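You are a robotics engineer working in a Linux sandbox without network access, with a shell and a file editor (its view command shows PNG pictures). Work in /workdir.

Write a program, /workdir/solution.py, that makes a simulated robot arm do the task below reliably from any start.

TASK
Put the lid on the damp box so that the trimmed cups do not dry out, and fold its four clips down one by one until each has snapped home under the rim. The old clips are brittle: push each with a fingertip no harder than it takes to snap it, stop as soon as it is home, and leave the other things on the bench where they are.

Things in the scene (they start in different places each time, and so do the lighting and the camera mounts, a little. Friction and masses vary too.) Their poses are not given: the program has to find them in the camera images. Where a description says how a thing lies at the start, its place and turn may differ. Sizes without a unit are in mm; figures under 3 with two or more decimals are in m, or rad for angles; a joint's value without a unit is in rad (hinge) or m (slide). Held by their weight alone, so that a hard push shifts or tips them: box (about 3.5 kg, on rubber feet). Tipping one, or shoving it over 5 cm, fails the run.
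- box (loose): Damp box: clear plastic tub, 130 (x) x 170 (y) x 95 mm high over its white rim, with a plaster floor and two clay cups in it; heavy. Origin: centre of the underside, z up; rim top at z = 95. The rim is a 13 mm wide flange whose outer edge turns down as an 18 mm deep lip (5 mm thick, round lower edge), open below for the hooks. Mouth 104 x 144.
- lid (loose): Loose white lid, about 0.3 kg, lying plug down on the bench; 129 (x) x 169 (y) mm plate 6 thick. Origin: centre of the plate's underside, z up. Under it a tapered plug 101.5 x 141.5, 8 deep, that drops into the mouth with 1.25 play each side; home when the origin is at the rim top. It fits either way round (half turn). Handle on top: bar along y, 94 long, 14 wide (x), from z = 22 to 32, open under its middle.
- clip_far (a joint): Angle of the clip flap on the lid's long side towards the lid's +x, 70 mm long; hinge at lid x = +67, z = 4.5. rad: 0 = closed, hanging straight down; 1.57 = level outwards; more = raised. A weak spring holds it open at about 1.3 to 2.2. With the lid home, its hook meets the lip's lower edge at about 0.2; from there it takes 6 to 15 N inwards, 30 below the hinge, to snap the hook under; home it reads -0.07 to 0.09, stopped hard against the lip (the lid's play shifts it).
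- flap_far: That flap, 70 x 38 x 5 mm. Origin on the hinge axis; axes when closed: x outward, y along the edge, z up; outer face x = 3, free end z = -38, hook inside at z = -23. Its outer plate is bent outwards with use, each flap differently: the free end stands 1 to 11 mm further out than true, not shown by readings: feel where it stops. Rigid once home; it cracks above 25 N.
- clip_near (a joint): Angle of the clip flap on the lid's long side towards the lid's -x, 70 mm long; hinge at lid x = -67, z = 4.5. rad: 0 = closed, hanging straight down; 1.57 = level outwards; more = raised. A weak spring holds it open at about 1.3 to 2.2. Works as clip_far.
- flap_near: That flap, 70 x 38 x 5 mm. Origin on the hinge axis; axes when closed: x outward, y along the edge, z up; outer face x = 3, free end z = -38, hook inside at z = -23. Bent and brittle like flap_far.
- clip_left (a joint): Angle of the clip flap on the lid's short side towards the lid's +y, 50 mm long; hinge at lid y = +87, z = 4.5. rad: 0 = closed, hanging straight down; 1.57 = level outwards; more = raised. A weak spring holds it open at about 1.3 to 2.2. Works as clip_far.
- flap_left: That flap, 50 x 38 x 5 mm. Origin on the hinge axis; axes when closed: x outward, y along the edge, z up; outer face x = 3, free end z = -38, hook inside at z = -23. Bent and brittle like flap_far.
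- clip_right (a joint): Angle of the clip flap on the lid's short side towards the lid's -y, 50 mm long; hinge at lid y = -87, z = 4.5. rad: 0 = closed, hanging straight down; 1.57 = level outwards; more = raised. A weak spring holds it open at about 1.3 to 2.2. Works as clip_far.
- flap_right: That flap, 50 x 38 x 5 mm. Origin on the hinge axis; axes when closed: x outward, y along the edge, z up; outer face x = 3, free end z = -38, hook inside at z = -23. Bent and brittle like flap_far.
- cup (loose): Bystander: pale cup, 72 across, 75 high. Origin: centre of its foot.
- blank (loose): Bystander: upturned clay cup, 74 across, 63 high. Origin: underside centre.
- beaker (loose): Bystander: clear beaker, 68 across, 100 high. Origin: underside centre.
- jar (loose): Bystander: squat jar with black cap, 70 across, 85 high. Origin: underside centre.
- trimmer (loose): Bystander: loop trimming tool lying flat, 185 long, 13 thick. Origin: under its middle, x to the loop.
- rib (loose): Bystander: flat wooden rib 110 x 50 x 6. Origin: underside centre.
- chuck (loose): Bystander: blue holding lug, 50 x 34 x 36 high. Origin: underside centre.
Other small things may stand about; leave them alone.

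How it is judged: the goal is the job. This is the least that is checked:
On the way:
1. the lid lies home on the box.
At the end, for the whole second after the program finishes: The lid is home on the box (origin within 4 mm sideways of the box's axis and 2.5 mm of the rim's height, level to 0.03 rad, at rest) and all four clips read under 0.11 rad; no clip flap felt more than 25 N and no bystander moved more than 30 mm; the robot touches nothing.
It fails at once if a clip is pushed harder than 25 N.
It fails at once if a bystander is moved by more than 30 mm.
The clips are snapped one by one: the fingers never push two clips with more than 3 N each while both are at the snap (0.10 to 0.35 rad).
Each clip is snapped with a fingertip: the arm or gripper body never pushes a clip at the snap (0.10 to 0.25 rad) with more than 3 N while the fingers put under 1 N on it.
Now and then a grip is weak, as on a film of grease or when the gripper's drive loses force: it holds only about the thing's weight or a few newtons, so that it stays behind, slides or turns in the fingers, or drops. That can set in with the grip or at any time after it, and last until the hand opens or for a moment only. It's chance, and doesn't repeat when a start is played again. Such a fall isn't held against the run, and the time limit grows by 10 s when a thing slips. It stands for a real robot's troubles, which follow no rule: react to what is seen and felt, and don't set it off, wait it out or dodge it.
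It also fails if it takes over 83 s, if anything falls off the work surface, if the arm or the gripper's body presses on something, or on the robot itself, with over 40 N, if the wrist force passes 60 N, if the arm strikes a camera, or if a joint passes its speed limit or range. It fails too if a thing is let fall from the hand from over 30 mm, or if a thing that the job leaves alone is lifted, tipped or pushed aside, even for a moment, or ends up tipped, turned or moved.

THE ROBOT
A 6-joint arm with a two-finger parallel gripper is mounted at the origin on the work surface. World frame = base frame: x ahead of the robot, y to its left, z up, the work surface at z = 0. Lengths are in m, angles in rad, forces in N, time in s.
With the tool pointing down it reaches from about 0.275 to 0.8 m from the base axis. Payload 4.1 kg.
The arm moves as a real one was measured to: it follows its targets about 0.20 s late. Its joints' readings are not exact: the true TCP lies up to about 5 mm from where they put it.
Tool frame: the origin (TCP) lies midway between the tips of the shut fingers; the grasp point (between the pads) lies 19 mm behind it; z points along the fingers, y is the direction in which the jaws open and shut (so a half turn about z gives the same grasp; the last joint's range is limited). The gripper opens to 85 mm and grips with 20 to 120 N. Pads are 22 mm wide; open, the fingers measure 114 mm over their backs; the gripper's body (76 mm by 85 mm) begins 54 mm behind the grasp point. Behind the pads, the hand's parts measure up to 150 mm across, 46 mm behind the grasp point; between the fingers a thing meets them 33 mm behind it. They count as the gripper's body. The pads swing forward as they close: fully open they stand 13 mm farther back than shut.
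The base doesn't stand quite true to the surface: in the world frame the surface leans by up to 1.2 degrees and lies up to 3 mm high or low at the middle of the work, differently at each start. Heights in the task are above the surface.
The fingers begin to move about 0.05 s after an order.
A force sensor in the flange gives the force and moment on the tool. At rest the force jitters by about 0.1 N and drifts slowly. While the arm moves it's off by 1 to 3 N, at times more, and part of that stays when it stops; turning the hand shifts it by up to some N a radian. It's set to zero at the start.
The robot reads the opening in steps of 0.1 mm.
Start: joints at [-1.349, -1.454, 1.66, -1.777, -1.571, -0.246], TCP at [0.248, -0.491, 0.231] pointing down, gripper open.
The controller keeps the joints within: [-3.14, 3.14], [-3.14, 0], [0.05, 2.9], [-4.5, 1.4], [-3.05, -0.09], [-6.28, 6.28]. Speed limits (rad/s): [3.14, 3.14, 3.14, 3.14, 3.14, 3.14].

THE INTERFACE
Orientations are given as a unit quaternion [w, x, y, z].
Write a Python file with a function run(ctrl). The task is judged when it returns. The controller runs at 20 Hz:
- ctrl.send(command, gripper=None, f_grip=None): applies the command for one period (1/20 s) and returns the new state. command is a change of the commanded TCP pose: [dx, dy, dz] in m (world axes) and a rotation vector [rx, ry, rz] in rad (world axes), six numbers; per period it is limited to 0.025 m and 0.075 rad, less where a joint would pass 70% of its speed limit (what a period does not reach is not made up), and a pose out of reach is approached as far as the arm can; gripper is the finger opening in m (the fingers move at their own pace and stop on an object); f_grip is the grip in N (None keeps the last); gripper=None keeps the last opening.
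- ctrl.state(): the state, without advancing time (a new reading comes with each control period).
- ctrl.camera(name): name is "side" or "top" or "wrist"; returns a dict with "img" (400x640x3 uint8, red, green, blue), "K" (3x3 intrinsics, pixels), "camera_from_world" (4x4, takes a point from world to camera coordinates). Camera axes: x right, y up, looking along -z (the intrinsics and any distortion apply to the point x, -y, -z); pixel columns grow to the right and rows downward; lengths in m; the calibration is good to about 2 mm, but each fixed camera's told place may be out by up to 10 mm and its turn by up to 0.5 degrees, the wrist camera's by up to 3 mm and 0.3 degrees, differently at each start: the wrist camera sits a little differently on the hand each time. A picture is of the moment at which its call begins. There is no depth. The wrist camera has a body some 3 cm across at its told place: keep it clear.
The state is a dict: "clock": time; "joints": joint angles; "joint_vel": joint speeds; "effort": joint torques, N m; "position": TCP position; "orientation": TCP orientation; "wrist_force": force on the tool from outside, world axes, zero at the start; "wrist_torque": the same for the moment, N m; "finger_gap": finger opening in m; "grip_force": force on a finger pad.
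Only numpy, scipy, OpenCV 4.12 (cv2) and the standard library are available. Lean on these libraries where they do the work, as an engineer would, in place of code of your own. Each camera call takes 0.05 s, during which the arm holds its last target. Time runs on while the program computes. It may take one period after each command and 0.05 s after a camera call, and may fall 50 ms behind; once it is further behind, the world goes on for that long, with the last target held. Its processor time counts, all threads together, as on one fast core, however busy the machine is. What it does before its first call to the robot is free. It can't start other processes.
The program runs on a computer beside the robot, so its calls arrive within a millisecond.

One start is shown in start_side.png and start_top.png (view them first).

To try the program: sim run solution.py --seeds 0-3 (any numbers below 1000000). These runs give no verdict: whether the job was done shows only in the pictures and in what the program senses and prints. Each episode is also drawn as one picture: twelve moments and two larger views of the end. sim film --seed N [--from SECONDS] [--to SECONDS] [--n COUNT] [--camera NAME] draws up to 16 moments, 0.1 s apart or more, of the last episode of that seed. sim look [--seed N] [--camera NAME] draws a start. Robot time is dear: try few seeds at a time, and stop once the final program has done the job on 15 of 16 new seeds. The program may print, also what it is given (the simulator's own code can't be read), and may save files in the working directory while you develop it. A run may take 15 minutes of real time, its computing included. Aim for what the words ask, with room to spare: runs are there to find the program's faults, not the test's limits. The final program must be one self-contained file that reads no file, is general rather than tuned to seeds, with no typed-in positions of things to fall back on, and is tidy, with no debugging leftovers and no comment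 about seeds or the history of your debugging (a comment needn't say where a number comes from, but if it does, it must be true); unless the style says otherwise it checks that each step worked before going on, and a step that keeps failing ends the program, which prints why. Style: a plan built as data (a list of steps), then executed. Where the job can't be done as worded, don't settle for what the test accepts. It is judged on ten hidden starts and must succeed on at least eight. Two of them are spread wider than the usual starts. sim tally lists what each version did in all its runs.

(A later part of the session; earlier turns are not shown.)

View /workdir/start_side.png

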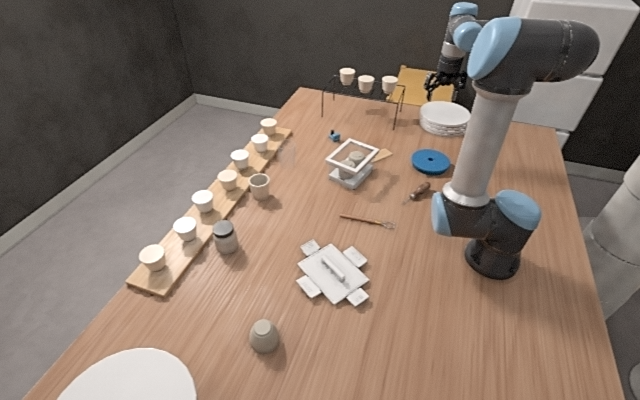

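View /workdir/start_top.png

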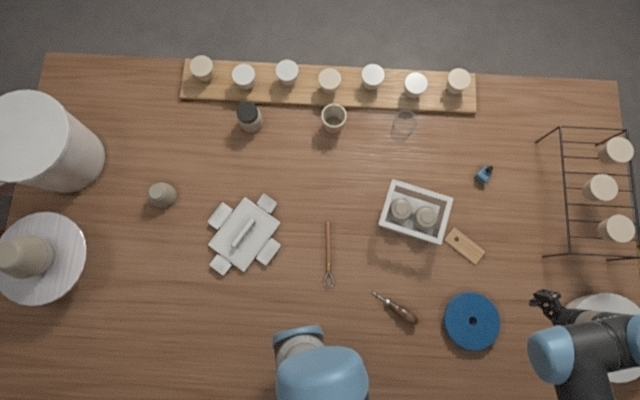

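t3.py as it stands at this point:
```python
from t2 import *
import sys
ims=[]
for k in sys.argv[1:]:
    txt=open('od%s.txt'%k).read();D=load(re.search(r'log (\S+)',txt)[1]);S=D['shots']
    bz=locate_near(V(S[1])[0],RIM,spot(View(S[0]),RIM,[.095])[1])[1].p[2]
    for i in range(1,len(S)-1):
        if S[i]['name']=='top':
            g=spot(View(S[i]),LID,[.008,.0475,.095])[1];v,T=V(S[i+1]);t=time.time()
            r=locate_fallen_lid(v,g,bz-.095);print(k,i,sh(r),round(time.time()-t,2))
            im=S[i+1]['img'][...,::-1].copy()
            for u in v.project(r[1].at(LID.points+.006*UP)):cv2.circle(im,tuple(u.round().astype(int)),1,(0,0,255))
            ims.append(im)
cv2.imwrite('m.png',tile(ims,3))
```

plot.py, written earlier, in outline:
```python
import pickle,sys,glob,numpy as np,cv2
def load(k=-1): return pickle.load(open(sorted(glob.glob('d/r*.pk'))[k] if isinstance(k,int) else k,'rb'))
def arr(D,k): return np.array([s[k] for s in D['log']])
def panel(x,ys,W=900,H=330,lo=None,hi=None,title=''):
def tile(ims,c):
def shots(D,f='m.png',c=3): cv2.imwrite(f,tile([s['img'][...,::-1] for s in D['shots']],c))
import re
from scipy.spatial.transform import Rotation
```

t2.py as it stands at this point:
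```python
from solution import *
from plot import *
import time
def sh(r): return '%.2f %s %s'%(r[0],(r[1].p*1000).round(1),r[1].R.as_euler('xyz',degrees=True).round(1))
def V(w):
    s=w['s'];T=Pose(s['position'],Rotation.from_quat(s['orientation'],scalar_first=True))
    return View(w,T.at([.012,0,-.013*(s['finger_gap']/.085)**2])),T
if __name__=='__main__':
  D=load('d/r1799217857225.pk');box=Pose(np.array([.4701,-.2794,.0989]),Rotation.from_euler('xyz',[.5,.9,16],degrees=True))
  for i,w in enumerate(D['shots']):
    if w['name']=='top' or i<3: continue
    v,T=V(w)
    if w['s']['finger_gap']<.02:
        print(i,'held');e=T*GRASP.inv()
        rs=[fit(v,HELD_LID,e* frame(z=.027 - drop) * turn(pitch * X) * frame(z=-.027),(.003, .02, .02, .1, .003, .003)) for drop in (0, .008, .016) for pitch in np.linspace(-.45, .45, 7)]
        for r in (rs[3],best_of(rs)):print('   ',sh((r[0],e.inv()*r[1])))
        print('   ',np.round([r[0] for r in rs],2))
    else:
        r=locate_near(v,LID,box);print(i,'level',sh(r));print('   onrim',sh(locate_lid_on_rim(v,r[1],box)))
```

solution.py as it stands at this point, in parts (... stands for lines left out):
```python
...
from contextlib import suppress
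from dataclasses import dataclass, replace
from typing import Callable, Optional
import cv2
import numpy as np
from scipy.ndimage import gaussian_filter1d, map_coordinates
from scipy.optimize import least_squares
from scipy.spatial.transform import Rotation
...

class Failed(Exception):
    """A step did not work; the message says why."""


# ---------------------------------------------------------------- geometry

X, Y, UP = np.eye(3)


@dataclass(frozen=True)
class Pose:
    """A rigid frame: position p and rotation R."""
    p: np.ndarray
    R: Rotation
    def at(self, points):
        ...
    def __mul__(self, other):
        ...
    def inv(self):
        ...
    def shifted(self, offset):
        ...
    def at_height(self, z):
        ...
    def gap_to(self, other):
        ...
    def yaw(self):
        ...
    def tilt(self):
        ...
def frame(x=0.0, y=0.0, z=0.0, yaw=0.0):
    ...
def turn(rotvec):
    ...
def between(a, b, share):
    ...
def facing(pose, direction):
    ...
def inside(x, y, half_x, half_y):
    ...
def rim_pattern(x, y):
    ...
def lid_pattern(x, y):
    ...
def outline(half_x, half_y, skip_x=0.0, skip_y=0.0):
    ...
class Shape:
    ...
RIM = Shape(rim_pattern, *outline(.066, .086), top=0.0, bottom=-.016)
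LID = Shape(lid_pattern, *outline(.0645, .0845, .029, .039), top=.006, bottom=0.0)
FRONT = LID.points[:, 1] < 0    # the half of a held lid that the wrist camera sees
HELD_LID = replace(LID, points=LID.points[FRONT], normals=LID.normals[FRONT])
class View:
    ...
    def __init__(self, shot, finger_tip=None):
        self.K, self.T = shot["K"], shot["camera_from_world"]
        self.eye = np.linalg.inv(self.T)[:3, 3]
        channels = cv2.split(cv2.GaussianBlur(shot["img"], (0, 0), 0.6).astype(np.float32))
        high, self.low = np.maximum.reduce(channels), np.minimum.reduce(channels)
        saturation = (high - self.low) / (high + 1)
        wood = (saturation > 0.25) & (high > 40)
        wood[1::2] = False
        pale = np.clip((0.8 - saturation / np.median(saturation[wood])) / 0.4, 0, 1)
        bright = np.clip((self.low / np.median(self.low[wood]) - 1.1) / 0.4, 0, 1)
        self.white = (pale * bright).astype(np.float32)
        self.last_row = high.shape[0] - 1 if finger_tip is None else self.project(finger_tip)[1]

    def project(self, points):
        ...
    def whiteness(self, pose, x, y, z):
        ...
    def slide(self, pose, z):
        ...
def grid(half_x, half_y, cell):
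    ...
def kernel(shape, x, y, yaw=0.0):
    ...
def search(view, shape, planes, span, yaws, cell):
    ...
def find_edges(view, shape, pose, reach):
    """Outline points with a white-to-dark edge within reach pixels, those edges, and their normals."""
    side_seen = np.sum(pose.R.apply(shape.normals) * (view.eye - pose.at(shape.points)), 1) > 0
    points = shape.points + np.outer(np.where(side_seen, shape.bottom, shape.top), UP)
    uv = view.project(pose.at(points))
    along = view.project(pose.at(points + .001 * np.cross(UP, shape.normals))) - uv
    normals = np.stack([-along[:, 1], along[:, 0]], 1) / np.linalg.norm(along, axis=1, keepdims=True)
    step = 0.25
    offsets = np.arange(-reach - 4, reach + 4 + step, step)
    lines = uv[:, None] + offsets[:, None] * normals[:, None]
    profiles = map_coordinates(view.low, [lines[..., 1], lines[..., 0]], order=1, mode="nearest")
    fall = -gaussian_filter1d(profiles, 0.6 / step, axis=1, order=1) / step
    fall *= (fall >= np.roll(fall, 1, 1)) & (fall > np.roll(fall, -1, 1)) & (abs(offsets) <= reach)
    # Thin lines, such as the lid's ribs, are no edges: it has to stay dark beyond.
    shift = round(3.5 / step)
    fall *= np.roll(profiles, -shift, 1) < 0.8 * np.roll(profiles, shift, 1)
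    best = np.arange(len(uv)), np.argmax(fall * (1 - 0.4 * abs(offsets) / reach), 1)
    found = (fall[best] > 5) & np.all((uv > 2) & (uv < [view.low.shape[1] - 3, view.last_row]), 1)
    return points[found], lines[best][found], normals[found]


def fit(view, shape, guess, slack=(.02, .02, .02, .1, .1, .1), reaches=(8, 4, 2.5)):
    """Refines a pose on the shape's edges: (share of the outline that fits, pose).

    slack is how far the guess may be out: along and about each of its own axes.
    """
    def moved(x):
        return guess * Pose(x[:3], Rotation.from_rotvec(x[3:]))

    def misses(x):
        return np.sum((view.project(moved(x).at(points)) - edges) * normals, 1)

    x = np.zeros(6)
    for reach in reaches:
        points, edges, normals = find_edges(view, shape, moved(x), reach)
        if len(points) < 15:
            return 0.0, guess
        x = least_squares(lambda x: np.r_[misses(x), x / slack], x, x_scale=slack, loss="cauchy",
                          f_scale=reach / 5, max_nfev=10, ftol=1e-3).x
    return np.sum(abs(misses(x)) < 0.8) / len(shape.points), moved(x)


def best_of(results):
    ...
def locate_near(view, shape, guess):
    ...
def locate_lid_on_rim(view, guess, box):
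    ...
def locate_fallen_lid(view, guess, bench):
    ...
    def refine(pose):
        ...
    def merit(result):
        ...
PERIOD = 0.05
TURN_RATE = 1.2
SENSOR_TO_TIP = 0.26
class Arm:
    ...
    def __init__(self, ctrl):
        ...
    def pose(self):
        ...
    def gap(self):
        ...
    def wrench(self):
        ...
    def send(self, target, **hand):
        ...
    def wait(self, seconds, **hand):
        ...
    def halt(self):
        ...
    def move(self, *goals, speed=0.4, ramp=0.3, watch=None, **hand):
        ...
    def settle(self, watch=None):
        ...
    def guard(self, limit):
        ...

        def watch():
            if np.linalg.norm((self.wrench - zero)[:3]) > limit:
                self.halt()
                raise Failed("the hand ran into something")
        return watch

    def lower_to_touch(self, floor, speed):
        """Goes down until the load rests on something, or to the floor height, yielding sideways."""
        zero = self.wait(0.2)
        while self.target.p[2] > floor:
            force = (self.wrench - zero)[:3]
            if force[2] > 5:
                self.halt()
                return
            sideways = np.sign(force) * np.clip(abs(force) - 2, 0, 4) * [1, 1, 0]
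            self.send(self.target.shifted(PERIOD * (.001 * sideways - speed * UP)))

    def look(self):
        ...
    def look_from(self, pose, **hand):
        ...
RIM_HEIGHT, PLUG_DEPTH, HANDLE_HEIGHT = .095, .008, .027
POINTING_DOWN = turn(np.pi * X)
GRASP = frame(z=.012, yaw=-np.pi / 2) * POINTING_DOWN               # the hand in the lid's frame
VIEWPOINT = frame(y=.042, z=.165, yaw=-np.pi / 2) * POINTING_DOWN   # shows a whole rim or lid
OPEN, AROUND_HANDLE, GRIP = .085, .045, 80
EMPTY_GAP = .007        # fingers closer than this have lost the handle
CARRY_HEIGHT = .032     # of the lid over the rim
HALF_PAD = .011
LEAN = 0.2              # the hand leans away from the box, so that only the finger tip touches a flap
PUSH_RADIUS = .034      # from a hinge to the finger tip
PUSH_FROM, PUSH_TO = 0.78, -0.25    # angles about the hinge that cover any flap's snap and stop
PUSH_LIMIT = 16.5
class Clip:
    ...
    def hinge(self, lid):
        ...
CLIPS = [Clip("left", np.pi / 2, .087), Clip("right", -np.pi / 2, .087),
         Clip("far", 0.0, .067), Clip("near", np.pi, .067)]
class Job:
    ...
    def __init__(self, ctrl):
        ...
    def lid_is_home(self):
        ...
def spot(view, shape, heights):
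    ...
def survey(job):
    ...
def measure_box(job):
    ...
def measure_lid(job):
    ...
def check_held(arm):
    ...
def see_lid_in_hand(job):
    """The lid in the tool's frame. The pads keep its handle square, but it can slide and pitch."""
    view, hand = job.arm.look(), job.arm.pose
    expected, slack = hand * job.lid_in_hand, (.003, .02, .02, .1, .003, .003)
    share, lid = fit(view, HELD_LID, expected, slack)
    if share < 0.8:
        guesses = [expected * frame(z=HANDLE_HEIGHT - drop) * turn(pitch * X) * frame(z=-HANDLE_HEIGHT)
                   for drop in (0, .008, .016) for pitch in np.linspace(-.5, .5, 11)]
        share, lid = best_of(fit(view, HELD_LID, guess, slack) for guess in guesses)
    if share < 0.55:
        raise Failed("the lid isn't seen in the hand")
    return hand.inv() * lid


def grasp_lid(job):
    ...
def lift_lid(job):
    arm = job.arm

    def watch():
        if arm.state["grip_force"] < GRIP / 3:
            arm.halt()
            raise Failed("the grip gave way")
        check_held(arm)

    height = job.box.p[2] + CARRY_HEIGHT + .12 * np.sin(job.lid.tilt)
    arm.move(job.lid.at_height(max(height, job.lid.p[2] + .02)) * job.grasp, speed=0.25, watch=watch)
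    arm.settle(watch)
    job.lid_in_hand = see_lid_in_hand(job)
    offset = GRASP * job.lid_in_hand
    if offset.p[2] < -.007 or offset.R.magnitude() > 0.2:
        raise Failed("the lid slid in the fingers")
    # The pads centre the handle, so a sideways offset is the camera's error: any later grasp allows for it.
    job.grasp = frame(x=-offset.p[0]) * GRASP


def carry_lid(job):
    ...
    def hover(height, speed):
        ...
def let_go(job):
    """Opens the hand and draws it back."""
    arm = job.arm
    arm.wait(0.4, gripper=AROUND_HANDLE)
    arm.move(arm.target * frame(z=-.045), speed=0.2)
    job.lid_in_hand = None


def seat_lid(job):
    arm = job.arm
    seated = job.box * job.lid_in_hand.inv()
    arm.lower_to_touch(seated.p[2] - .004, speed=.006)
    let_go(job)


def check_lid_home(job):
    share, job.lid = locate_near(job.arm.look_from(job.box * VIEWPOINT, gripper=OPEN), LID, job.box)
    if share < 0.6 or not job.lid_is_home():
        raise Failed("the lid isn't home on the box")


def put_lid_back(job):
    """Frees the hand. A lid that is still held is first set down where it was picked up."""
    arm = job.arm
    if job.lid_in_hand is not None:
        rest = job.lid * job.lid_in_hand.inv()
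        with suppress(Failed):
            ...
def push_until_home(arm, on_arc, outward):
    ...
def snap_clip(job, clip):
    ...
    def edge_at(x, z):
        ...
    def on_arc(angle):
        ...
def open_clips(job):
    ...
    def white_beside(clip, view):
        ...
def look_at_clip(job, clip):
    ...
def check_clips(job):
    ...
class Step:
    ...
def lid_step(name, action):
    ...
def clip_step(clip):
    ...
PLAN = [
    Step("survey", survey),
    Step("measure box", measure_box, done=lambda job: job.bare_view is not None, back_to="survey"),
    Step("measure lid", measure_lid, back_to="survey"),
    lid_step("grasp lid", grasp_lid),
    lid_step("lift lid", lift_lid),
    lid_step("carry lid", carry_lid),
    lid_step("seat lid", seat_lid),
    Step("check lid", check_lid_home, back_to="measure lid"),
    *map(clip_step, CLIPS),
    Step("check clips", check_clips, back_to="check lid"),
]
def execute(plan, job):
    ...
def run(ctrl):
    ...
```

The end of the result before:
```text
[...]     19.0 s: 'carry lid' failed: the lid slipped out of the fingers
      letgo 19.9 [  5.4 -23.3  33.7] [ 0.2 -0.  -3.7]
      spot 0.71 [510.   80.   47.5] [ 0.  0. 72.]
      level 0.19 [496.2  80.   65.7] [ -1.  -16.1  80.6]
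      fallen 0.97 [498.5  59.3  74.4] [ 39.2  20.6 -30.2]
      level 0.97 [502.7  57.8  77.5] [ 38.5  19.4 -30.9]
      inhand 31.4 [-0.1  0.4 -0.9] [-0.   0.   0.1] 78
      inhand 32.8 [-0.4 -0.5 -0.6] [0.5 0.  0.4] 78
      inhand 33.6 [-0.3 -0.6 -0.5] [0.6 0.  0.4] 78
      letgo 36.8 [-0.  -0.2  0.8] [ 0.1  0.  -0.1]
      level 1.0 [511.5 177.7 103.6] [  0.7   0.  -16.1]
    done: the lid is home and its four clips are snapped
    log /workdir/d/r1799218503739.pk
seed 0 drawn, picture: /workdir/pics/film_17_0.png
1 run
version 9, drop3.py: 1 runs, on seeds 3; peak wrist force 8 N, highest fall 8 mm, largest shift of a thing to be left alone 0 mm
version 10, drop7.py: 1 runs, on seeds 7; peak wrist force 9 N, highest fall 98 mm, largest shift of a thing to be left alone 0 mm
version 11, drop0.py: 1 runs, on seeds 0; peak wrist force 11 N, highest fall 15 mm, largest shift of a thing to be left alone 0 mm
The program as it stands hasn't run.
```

```bash
cd /workdir; python3 - <<'E'
from t2 import *
D=load(re.search(r'log (\S+)',open('od7.txt').read())[1]);ims=[]
for w in D['shots']:
    if w['name']=='wrist' and .005<w['s']['finger_gap']<.02:
        v,T=V(w);e=T*GRASP.inv();o=[]
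        for sl in ((.003,.02,.02,.1,.003,.003),(.003,.02,.02,.1,.05,.05),(.003,.02,.02,.1,.001,.001)):
            r=fit(v,HELD_LID,e,sl);o.append(sh((r[0],e.inv()*r[1])))
        print(round(w['s']['clock'],1),w['s']['finger_gap'],o);ims.append(w['img'][40:330,80:560,::-1])
cv2.imwrite('m.png',np.vstack([cv2.resize(tile([ims[0],ims[1],ims[4],cv2.absdiff(ims[0],ims[1])],2),None,fx=2,fy=2,interpolation=cv2.INTER_CUBIC)]))
for k,ts in (('7',(22.4,30.9,40)),('3',(25,35.6))):
  D=load(re.search(r'log (\S+)',open('od%s.txt'%k).read())[1]);t=arr(D,'clock');F=arr(D,'wrist_force');M=arr(D,'wrist_torque');Q=arr(D,'orientation')
  for a in ts:
    m=np.where((t>a-1.6)&(t<a))[0];i=m[F[m,2].argmax()];z=slice(i-12,i-5);f=F[i]-F[z].mean(0);mm=M[i]-M[z].mean(0)
    R=Rotation.from_quat(Q[i],scalar_first=True);mt=mm-np.cross(R.apply([0,0,.25]),f)
    print(k,a,f,(GRASP.R*R.inv()).apply(np.cross(UP,mt)/f[2])*1000)
E
```

View /workdir/m.png

```text
7.3 0.012168 ['1.00 [ 2.3 -0.9 -1.2] [-0.3 -0.   0.1]', '1.00 [ 2.1 -0.9 -1.1] [-0.3 -0.4  0.1]', '1.00 [ 2.3 -0.9 -1.2] [-0.3  0.   0. ]']
18.1 0.012064 ['0.64 [0.3 0.5 8.1] [ 1.5 -0.   0.2]', '0.64 [0.3 0.5 8. ] [ 1.5 -0.1  0.2]', '0.66 [0.2 0.5 8.2] [ 1.4 -0.   0.2]']
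19.6 0.012064 ['0.68 [0.3 1.  7.1] [ 1.9 -0.   0.6]', '0.66 [0.3 1.  7.4] [ 2.2 -0.   0.6]', '0.64 [0.3 1.  7.3] [ 2.1 -0.   0.6]']
20.5 0.012064 ['0.54 [0.2 0.8 8. ] [ 1.7 -0.   0.2]', '0.58 [0.3 0.3 8.1] [ 0.2 -0.1 -0.5]', '0.46 [0.3 0.7 8.1] [1.4 0.  0. ]']
27.2 0.012064 ['0.98 [ 3.1 -1.7 -1.9] [ 0.6 -0.  -0.6]', '0.92 [ 1.9 -0.6 -1.7] [0.6 0.2 0.6]', '0.78 [ 2.4 -1.2 -1.6] [ 0.8 -0.  -0. ]']
27.8 0.012064 ['0.94 [ 3.2 -1.7 -1.7] [ 0.7  0.  -0.7]', '0.96 [-2.1 -1.5  2.7] [  0.8 -12.9  -0.4]', '0.78 [ 2.4 -1.1 -1.7] [ 0.7 -0.   0. ]']
28.6 0.012064 ['0.90 [ 2.4 -1.1 -1.7] [0.7 0.  0. ]', '0.90 [ 2.3 -1.1 -1.7] [ 0.7 -0.2  0. ]', '0.90 [ 2.4 -1.1 -1.7] [0.7 0.  0. ]']
35.6 0.012168 ['0.82 [ 2.4 -0.8 -0.6] [-0.2 -0.   0. ]', '0.82 [ 2.2 -0.8 -0.8] [-0.3 -0.3  0.1]', '0.82 [ 2.4 -0.8 -0.5] [-0.1  0.   0. ]']
36.0 0.012168 ['0.94 [ 3.  -1.4 -0.6] [-0.1 -0.  -0.5]', '0.92 [ 1.7 -0.4 -1. ] [-0.5 -0.1  0.7]', '0.80 [ 2.5 -1.  -0.9] [-0.3 -0.  -0. ]']
37.0 0.012168 ['0.90 [ 2.4 -1.  -0.6] [-0.1 -0.   0. ]', '0.90 [ 2.4 -1.  -0.7] [-0.1 -0.2  0. ]', '0.90 [ 2.5 -1.  -0.7] [-0.2  0.   0. ]']
7 22.4 [1.42 0.34 6.63] [-40.36   5.19   0.33]
7 30.9 [ 0.38 -1.12  6.25] [-24.18  29.77  -0.1 ]
7 40 [-2.51  1.74  7.89] [-15.37 -10.91   0.33]
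3 25 [ 0.1  -1.32  5.68] [-2.85 39.22 -0.72]
3 35.6 [0.19 2.95 9.94] [-34.9   -1.84   0.76]
```

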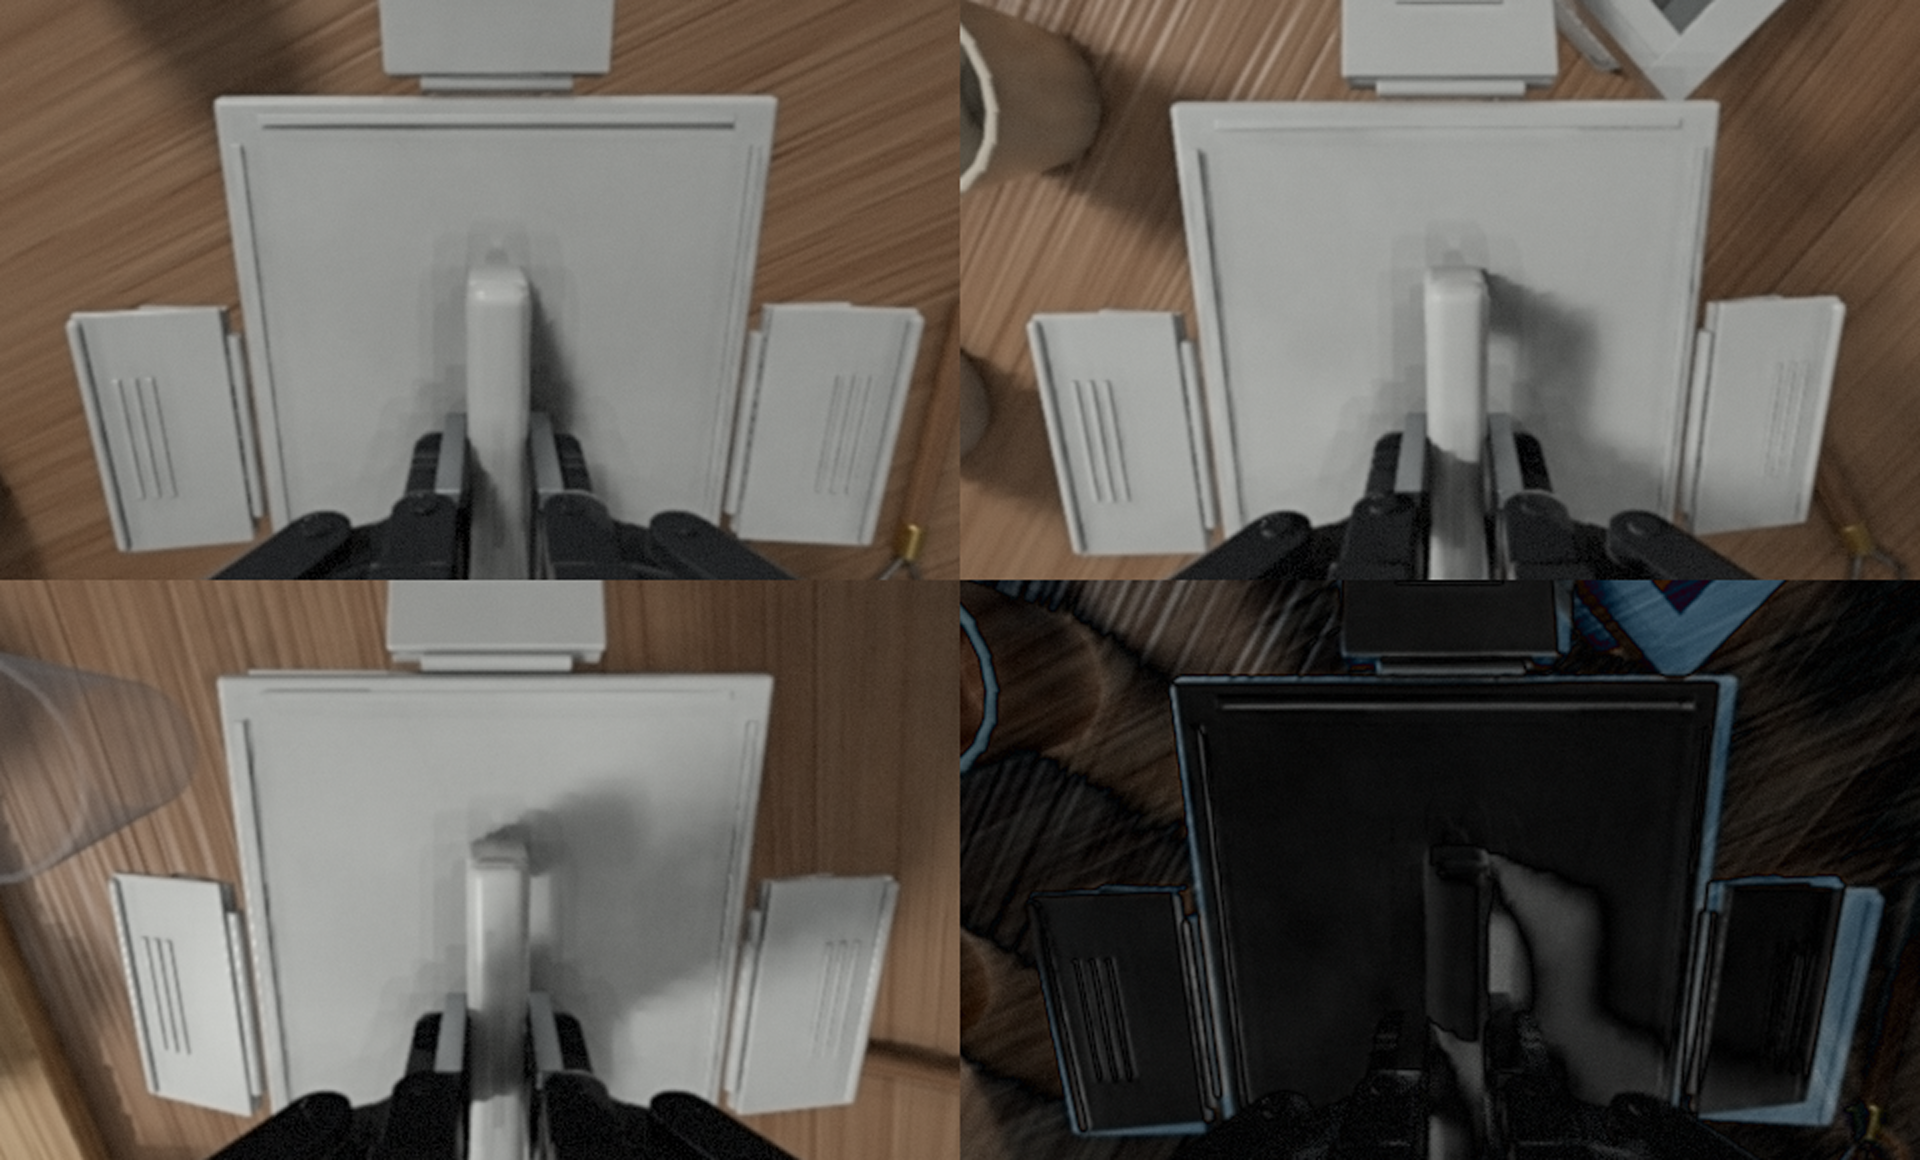

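```bash
cd /workdir; python3 - <<'E'
s=open('solution.py').read()
def rep(a,b):
    global s
    assert s.count(a)==1,a
    s=s.replace(a,b)
def repf(start,end,new):
    global s
    i=s.index(start);j=s.index(end,i);s=s[:i]+new+s[j:]
rep('''    x = np.zeros(6)
''','''    def residuals(x, scale):
        # Stray edges get a Cauchy loss; the pull towards the guess stays quadratic.
        miss = misses(x)
        return np.r_[scale * np.sign(miss) * np.sqrt(np.log1p((miss / scale) ** 2)), x / slack]

    x = np.zeros(6)
''')
repf("        x = least_squares(","    return np.sum(abs(misses",'''        x = least_squares(residuals, x, args=(reach / 5,), x_scale=slack, max_nfev=12, ftol=1e-3).x
''')
rep("(.003, .02, .02, .1, .003, .003)","(.005, .02, .02, .2, .0005, .0005)")
rep("    if share < 0.8:\n        guesses","    if share < 0.75:\n        guesses")
repf("    def lower_to_touch","        zero = self.wait(0.2)",'''    def lower_to_touch(self, floor, speed):
        """Goes down, yielding sideways, until the load rests on something or the floor height is reached.

        Returns where the load was touched, as a level offset from the finger tips, or None.
        """
''')
rep('''            force = (self.wrench - zero)[:3]
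            if force[2] > 5:
                self.halt()
                return
''','''            force, moment = np.split(self.wrench - zero, 2)
            if force[2] > 5:
                self.halt()
                moment -= np.cross(self.target.R.apply(SENSOR_TO_TIP * UP), force)
                return np.cross(UP, moment) / force[2]
''')
rep('''speed * UP)))
''','''speed * UP)))
        return None
''')
repf("def seat_lid","def check_lid_home",'''def seat_lid(job):
    """Lowers the plug into the mouth. If it catches on the rim, it steps away from the side that caught."""
    arm = job.arm
    home = (job.box * job.lid_in_hand.inv()).p[2]
    for nudges_left in (3, 2, 1, 0):
        touch = arm.lower_to_touch(home - .004, speed=.006)
        if touch is None or arm.pose.p[2] < home + .004 or not nudges_left:
            break
        arm.move(arm.target.shifted(.0015 * (UP - touch / np.linalg.norm(touch))), speed=0.02)
        arm.settle()
    let_go(job)


''')
rep('''    # The pads centre the handle, so a sideways offset is the camera's error: any later grasp allows for it.
    job.grasp = frame(x=-offset.p[0]) * GRASP
''','''    if job.grasp is GRASP:
        # The pads centre the handle, so a sideways offset is the camera's error: later grasps allow for it.
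        job.grasp = frame(x=-offset.p[0]) * GRASP
''')
open('solution.py','w').write(s)
E
python3 t3.py 2 3 5 0 7; python3 t2.py | grep -v '^    \['; python3 - <<'E'
from t2 import *
for f in sorted(glob.glob('d/r*.pk'))[1:8]:
  D=load(f);print(f)
  for w in D['shots']:
    if w['name']=='wrist' and .005<w['s']['finger_gap']<.02:
        v,T=V(w);e=T*GRASP.inv();r=fit(v,HELD_LID,e,(.005, .02, .02, .2, .0005, .0005));print('  ',sh((r[0],e.inv()*r[1])))
E
```

```text
2 4 1.00 [484.7  28.   61.3] [42.3 -1.5 -1.2] 2.03
3 4 0.95 [ 526.7 -106.1   90.1] [-42.8 -15.7 -11.7] 1.92
5 4 0.92 [472.4 -83.2 101.7] [ 1.3  0.2 -4.2] 2.31
0 3 1.00 [ 485.3 -147.3   12.9] [  0.3   0.2 -65.6] 1.74
0 7 0.97 [498.5  59.3  74.4] [ 39.2  20.6 -30.2] 1.88
7 4 1.00 [569.4  27.5  13.7] [ 0.7 -0.5 34.7] 2.61
3 held
    1.00 [ 2.6 -0.5 -0.6] [0.2 0.  0.2]
    1.00 [ 2.6 -0.5 -0.6] [0.2 0.  0.2]
4 held
    0.82 [ 2.8 -1.4 -1. ] [-0.2  0.   0.1]
    0.82 [ 2.8 -1.4 -1. ] [-0.2  0.   0.1]
5 held
    1.00 [ 2.9 -0.7 -1.1] [-0.3 -0.   0.1]
    1.00 [ 2.9 -0.7 -1.1] [-0.3 -0.   0.1]
6 level 1.00 [ 472.7 -285.7  103.5] [-2.8  0.7 16.3]
   onrim 0.52 [ 471.6 -282.1  103.9] [-0.   0.  15.8]
7 level 1.00 [ 472.6 -285.8  103.9] [-2.7  0.7 16.3]
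   onrim 0.85 [ 472.7 -286.4  103.9] [-0.  -0.  16.4]
8 level 1.00 [ 472.6 -285.7  103.4] [-2.6  0.8 16.3]
   onrim 0.67 [ 472.7 -286.1  103.9] [-0.  -0.  16.5]
10 level 0.89 [ 475.  -284.5  105.9] [-1.5 -2.  17.2]
   onrim 0.63 [ 475.1 -285.   103.9] [-0.  -0.  16.9]
11 level 0.87 [ 474.8 -284.6  106. ] [-1.7 -2.4 17.2]
   onrim 0.60 [ 475.1 -285.1  103.9] [-0.  -0.  16.9]
13 level 0.88 [ 475.1 -282.4  116.3] [-5.5  3.3 16.5]
   onrim 0.63 [ 478.1 -283.7  103.9] [-0.  -0.  18.1]
14 level 0.93 [ 474.5 -282.8  117.3] [-5.8  2.6 16.6]
   onrim 0.57 [ 478.2 -283.8  103.9] [-0.  -0.  18.2]
15 held
    0.68 [ 0.  -0.7 -0.2] [4.5 0.  0.1]
    0.68 [ 0.  -0.7 -0.2] [4.5 0.  0.1]
17 level 0.81 [ 477.  -282.   117.2] [-6.9  2.6 15.8]
   onrim 0.51 [ 480.2 -283.3  103.9] [ 0.  -0.  17.7]
18 level 0.74 [ 479.  -283.7  107.2] [-1.8 -3.5 17.3]
   onrim 0.51 [ 480.3 -283.4  103.9] [ 0.  -0.  17.7]
19 held
    1.00 [ 0.8 -0.4 -0.2] [0.8 0.  0.1]
    1.00 [ 0.8 -0.4 -0.7] [0.4 0.  0.1]
20 held
    1.00 [ 0.8 -0.4 -0.1] [0.9 0.  0.1]
    1.00 [ 0.9 -0.5 -0.6] [0.4 0.  0.1]
21 held
    1.00 [ 0.8 -0.3 -0.3] [0.7 0.  0.1]
    1.00 [ 0.8 -0.3 -0.3] [0.7 0.  0.1]
22 level 1.00 [ 470.9 -279.3  100.9] [ 0.6  0.7 16. ]
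   onrim 0.56 [ 470.9 -278.9  103.9] [-0.  -0.  16.2]
23 level 1.00 [ 470.9 -279.2  100.8] [ 0.4  1.1 16.1]
   onrim 0.52 [ 470.3 -279.2  103.9] [-0. -0. 16.]
24 level 1.00 [ 470.9 -279.1  100.9] [ 0.2  1.  16.1]
   onrim 0.52 [ 470.3 -279.1  103.9] [-0.  -0.  16.1]
d/r1799217791007.pk
   0.98 [ 1.   1.5 -1.6] [-0.2 -0.   0. ]
   0.92 [ 1.2  0.2 -1.3] [ 0. -0. -0.]
   0.86 [ 1.1  0.4 -1.2] [0.1 0.  0. ]
d/r1799217792304.pk
   1.00 [ 0.9 -0.3 -1. ] [ 0.4 -0.   0. ]
   0.98 [ 0.8 -0.1 -0.7] [ 0.3 -0.  -0. ]
   0.98 [ 0.7 -0.3 -0.9] [0.2 0.  0. ]
d/r1799217857225.pk
   1.00 [ 2.8 -0.5 -0.6] [0.2 0.  0. ]
   0.82 [ 2.9 -0.9 -1.1] [-0.3 -0.  -0. ]
   1.00 [ 2.9 -0.7 -1. ] [-0.2  0.   0. ]
   0.66 [ 0.  -0.6  0.2] [4.6 0.  0. ]
   1.00 [ 0.9 -0.4 -0.2] [0.9 0.  0. ]
   1.00 [ 0.9 -0.4 -0.1] [0.8 0.  0. ]
   1.00 [ 0.9 -0.3 -0.2] [0.8 0.  0. ]
d/r1799218055736.pk
   1.00 [ 0.4  0.1 -1.8] [-0.4 -0.  -0. ]
   0.90 [ 0.3  0.2 -1.1] [ 0.1 -0.  -0. ]
   0.94 [ 0.3  0.1 -0.9] [ 0.3 -0.  -0. ]
d/r1799218058007.pk
   1.00 [ 2.3 -0.9 -1.1] [-0.3  0.   0. ]
   0.78 [ 2.3 -0.8 -1.3] [-0.6 -0.  -0. ]
   0.90 [ 2.2 -0.8 -1.4] [-0.8  0.   0. ]
d/r1799218061882.pk
   0.80 [ 1.3  0.1 -1.7] [-0.6  0.   0. ]
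   0.98 [ 1.3 -0.4 -0.5] [0.6 0.  0. ]
   0.90 [ 1.3 -0.3 -0.7] [0.3 0.  0. ]
d/r1799218077368.pk
   0.78 [ 0.3  0.1 -1.6] [-0.2  0.   0. ]
   0.78 [ 0.3  0.  -1.4] [-0.2  0.   0. ]
   0.78 [ 0.3 -0.8 -0.8] [0.3 0.  0. ]
```

```bash
cd /workdir; python3 - <<'E'
from t2 import *
ims=[]
for f,k in (('d/r1799218077368.pk',0),('d/r1799218077368.pk',2),('d/r1799218061882.pk',0),('d/r1799217791007.pk',0),('d/r1799217791007.pk',2)):
    w=[w for w in load(f)['shots'] if w['name']=='wrist' and .005<w['s']['finger_gap']<.02][k]
    v,T=V(w);e=T*GRASP.inv();r=fit(v,HELD_LID,e,(.005, .02, .02, .2, .0005, .0005))
    im=cv2.resize(w['img'][70:130,170:490,::-1],None,fx=6,fy=6,interpolation=cv2.INTER_CUBIC)
    for u in find_edges(v,HELD_LID,r[1],4)[1]:cv2.circle(im,tuple(((u-[170,70]+.5)*6).astype(int)),2,(0,0,255),-1)
    for u in v.project(r[1].at(HELD_LID.points+.006*UP)):cv2.circle(im,tuple(((u-[170,70]+.5)*6).astype(int)),2,(0,255,0),-1)
    ims.append(im)
cv2.imwrite('m.png',tile(ims,1))
E
```

View /workdir/m.png

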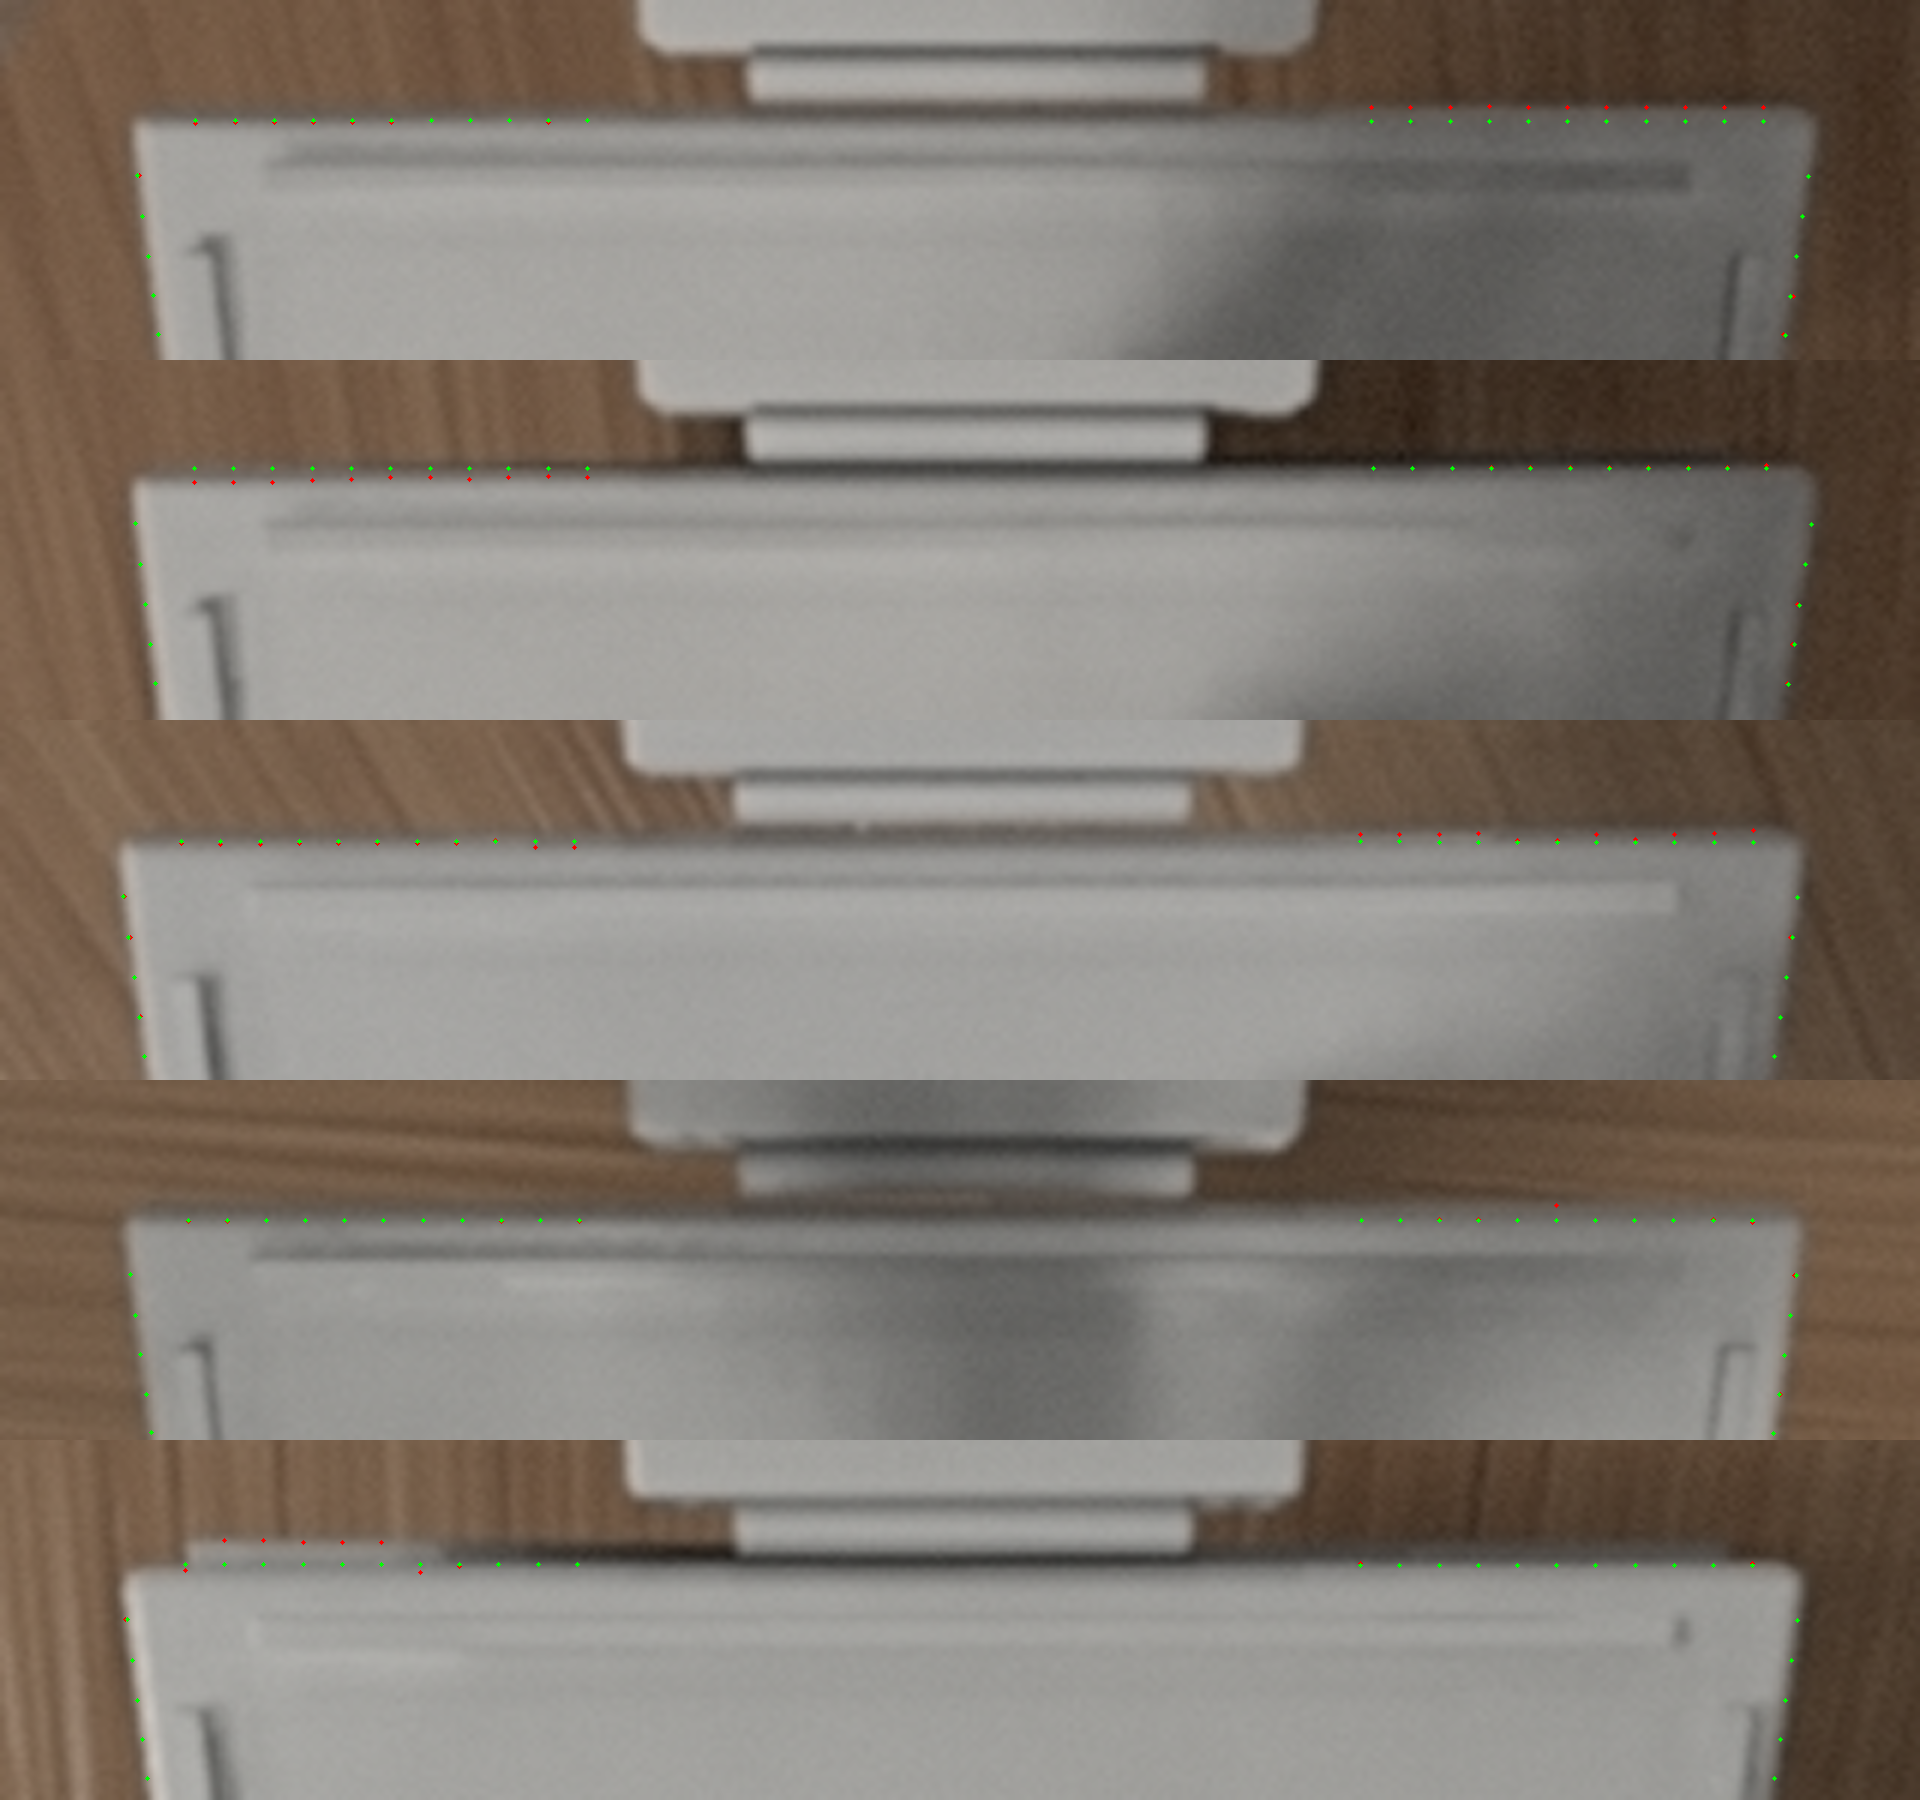

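```bash
cd /workdir; python3 - <<'E'
s=open('solution.py').read()
def rep(a,b):
    global s
    assert s.count(a)==1,a
    s=s.replace(a,b)
rep("        saturation = (high","        # Colour counts against a pixel, so that a shaded bevel stands out from the wood as a lit one does.\n        self.paleness = self.low - KC * (high - self.low)\n        saturation = (high")
rep('''    profiles = map_coordinates(view.low, [lines[..., 1], lines[..., 0]], order=1, mode="nearest")
    fall = -gaussian_filter1d(profiles,''','''    paleness, brightness = (map_coordinates(picture, [lines[..., 1], lines[..., 0]], order=1, mode="nearest")
                            for picture in (view.paleness, view.low))
    fall = -gaussian_filter1d(paleness,''')
rep("np.roll(profiles, -shift, 1) < 0.8 * np.roll(profiles, shift, 1)","np.roll(brightness, -shift, 1) < 0.8 * np.roll(brightness, shift, 1)")
s=s.replace("X, Y, UP =","KC=0\nX, Y, UP =")
open('cand.py','w').write(s)
E
cat > t4.py <<'E'
import cand as S,numpy as np,glob
from plot import load,Rotation
np.set_printoptions(precision=1,suppress=True,linewidth=220)
def V(w):
    s=w['s'];T=S.Pose(s['position'],Rotation.from_quat(s['orientation'],scalar_first=True))
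    return S.View(w,T.at([.012,0,-.013*(s['finger_gap']/.085)**2])),T
def sh(q,P): return '%.2f %s %s'%(q,(P.p*1000).round(1),P.R.as_euler('xyz',degrees=True).round(1))
for f in sorted(glob.glob('d/r*.pk'))[1:8]:
  W=[w for w in load(f)['shots'] if w['name']=='wrist'];print(f)
  for k in (0,2,4):
    S.KC=k;v,T=V(W[0]);q,b=S.locate_near(v,S.RIM,T*S.VIEWPOINT.inv());v,T=V(W[-1]);q2,l=S.locate_near(v,S.LID,b)
    o=[]
    for w in [w for w in W if .005<w['s']['finger_gap']<.02][:3]:
        v,T=V(w);e=T*S.GRASP.inv();r=S.fit(v,S.HELD_LID,e,(.005,.02,.02,.2,.0005,.0005));o.append(sh(r[0],e.inv()*r[1]))
    print(' ',k,'box',sh(q,b),'lid',sh(q2,b.inv()*l),'|',' | '.join(x[:-10] for x in o))
E
python3 t4.py
```

```text
d/r1799217791007.pk
  0 box 1.00 [ 540.8 -204.8   94.7] [ 0.3 -1.3  3.3] lid 0.92 [0.4 0.3 1.2] [-0.1  0.2 -0.2] | 0.98 [ 1.   1.5 -1.6] [-0.2  | 0.92 [ 1.2  0.2 -1.3] [ 0 | 0.86 [ 1.1  0.4 -1.2] [0.
  2 box 1.00 [ 540.8 -204.8   94.8] [ 0.3 -1.3  3.3] lid 1.00 [0.4 0.2 1.3] [ 0.1  0.3 -0.2] | 0.80 [ 1.   0.5 -1.5] [-0.2  | 0.94 [ 1.1  0.1 -1.5] [-0.2  | 0.86 [ 1.1  0.3 -1.3] [-0.1 
  4 box 1.00 [ 540.7 -204.9   94.9] [ 0.3 -1.3  3.3] lid 1.00 [0.4 0.1 1.4] [ 0.1  0.3 -0.2] | 0.84 [ 1.   0.5 -1.4] [-0.2  | 0.94 [ 1.1  0.1 -1.7] [-0.4  | 0.84 [ 1.1  0.2 -1.3] [-0.1 
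d/r1799217792304.pk
  0 box 1.00 [459.4 166.1  98.2] [  1.    0.  -13.7] lid 1.00 [-0.6 -0.1  1.4] [-0.8  0.   0. ] | 1.00 [ 0.9 -0.3 -1. ] [ 0.4  | 0.98 [ 0.8 -0.1 -0.7] [ 0.3  | 0.98 [ 0.7 -0.3 -0.9] [0.
  2 box 1.00 [459.4 166.1  98.4] [  0.9  -0.  -13.7] lid 1.00 [-0.6 -0.1  1.5] [-0.8  0.1  0. ] | 1.00 [ 0.9 -0.3 -1. ] [ 0.3  | 1.00 [ 0.7 -0.2 -1. ] [ 0 | 1.00 [ 0.7 -0.4 -1. ] 
  4 box 1.00 [459.4 166.1  98.4] [  1.    0.  -13.7] lid 1.00 [-0.6 -0.1  1.6] [-0.9  0.1 -0. ] | 1.00 [ 0.9 -0.3 -1. ] [ 0.2  | 1.00 [ 0.7 -0.3 -1. ] [-0.1  | 1.00 [ 0.7 -0.4 -1.1] [-0.1 
d/r1799217857225.pk
  0 box 1.00 [ 470.1 -279.4   98.9] [ 0.6  0.9 16. ] lid 1.00 [0.8 0.1 1.9] [-0.3  0.1  0.1] | 1.00 [ 2.8 -0.5 -0.6] [0. | 0.82 [ 2.9 -0.9 -1.1] [-0.3  | 1.00 [ 2.9 -0.7 -1. ] [-0.2 
  2 box 1.00 [ 470.1 -279.4   99.1] [ 0.5  0.9 16. ] lid 1.00 [0.8 0.  2.1] [-0.3  0.1  0.1] | 1.00 [ 2.8 -0.5 -0.5] [0. | 0.78 [ 2.9 -1.3 -1. ] [-0.2  | 1.00 [ 3.  -0.7 -0.9] [-0.1 
  4 box 1.00 [ 470.  -279.4   99.2] [ 0.5  0.8 16. ] lid 1.00 [ 0.7 -0.   2.2] [-0.4  0.2  0. ] | 1.00 [ 2.8 -0.5 -0.5] [0. | 0.84 [ 2.9 -1.4 -0.9] [-0.1  | 1.00 [ 2.9 -0.7 -0.9] [-0.2 
d/r1799218055736.pk
  0 box 1.00 [ 461.5 -130.7   92.4] [ 1.1  0.1 -7. ] lid 1.00 [-0.1 -0.2  1.3] [ 0.   0.2 -0.1] | 1.00 [ 0.4  0.1 -1.8] [-0.4  | 0.90 [ 0.3  0.2 -1.1] [ 0.1  | 0.94 [ 0.3  0.1 -0.9] [ 0.3 
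  2 box 1.00 [ 461.4 -130.7   92.5] [ 1.2  0.1 -7. ] lid 1.00 [-0.1 -0.2  1.4] [-0.   0.1 -0.1] | 1.00 [ 0.4  0.1 -1.6] [-0.3  | 0.84 [ 0.3  0.1 -1.1] [ 0 | 0.84 [ 0.3 -0.9 -1. ] [0.
  4 box 1.00 [ 461.4 -130.7   92.6] [ 1.2  0.1 -7. ] lid 1.00 [-0.1 -0.2  1.4] [-0.1  0.1 -0.1] | 1.00 [ 0.3  0.1 -1.5] [-0.3  | 0.82 [ 0.3  0.1 -1.1] [ 0 | 0.90 [ 0.3 -1.  -1. ] [ 0.1 
d/r1799218058007.pk
  0 box 1.00 [ 615.5 -170.9   97.3] [ 1.2 -0.3 -8.8] lid 1.00 [-0.3  1.1  0.9] [-0.4  0.3  0.1] | 1.00 [ 2.3 -0.9 -1.1] [-0.3  | 0.78 [ 2.3 -0.8 -1.3] [-0.6  | 0.90 [ 2.2 -0.8 -1.4] [-0.8 
  2 box 1.00 [ 615.5 -170.9   97.4] [ 1.2 -0.3 -8.8] lid 0.99 [-0.3  1.   1.1] [-0.4  0.1  0.1] | 1.00 [ 2.3 -0.9 -1. ] [-0.3  | 0.78 [ 2.2 -0.9 -1.2] [-0.5  | 0.90 [ 2.2 -0.8 -1.2] [-0.7 
  4 box 1.00 [ 615.5 -170.9   97.6] [ 1.2 -0.2 -8.8] lid 0.99 [-0.3  0.9  1.2] [-0.4  0.1  0.1] | 1.00 [ 2.3 -0.9 -1. ] [-0.4  | 0.78 [ 2.2 -1.  -1.1] [-0.5  | 0.90 [ 2.2 -0.9 -1.1] [-0.7 
d/r1799218061882.pk
  0 box 1.00 [578.8 271.1  96.8] [ -0.1   0.6 -13.8] lid 1.00 [ 0.5 -0.7  0.6] [-0.2 -0.  -0.3] | 0.80 [ 1.3  0.1 -1.7] [-0.6  | 0.98 [ 1.3 -0.4 -0.5] [0. | 0.90 [ 1.3 -0.3 -0.7] [0.
  2 box 1.00 [578.8 271.1  96.9] [ -0.1   0.5 -13.8] lid 1.00 [ 0.5 -0.7  0.7] [-0.2 -0.  -0.3] | 0.84 [ 1.2 -0.1 -1.2] [-0.2  | 1.00 [ 1.3 -0.5 -0.5] [0. | 0.94 [ 1.3 -0.5 -0.7] [0.
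  4 box 1.00 [578.8 271.1  97. ] [ -0.1   0.5 -13.8] lid 1.00 [ 0.5 -0.7  0.7] [-0.2  0.  -0.3] | 0.88 [ 1.2 -0.2 -1. ] [-0.1  | 1.00 [ 1.3 -0.5 -0.5] [0. | 0.88 [ 1.3 -0.5 -0.7] [0.
d/r1799218077368.pk
  0 box 1.00 [470.7  85.5 102.8] [ 0.3  0.8 -3.7] lid 0.98 [0.8 0.1 0.4] [-0.3  0.1 -0.6] | 0.78 [ 0.3  0.1 -1.6] [-0.2  | 0.78 [ 0.3  0.  -1.4] [-0.2  | 0.78 [ 0.3 -0.8 -0.8] [0.
  2 box 1.00 [470.6  85.5 103. ] [ 0.3  0.8 -3.8] lid 0.98 [0.8 0.  0.6] [-0.2  0.2 -0.5] | 0.78 [ 0.3 -0.9 -1.5] [-0.2  | 0.78 [ 0.2 -0.2 -1.1] [-0.1  | 0.78 [ 0.3 -0.8 -0.7] [0.
  4 box 1.00 [470.6  85.5 103. ] [ 0.4  0.8 -3.8] lid 0.99 [ 0.8 -0.   0.6] [-0.2  0.3 -0.5] | 0.80 [ 0.2 -0.8 -1.3] [-0.1  | 0.74 [ 0.2 -0.8 -1.1] [-0.1  | 0.90 [ 0.2 -0.8 -0.8] [0.
```

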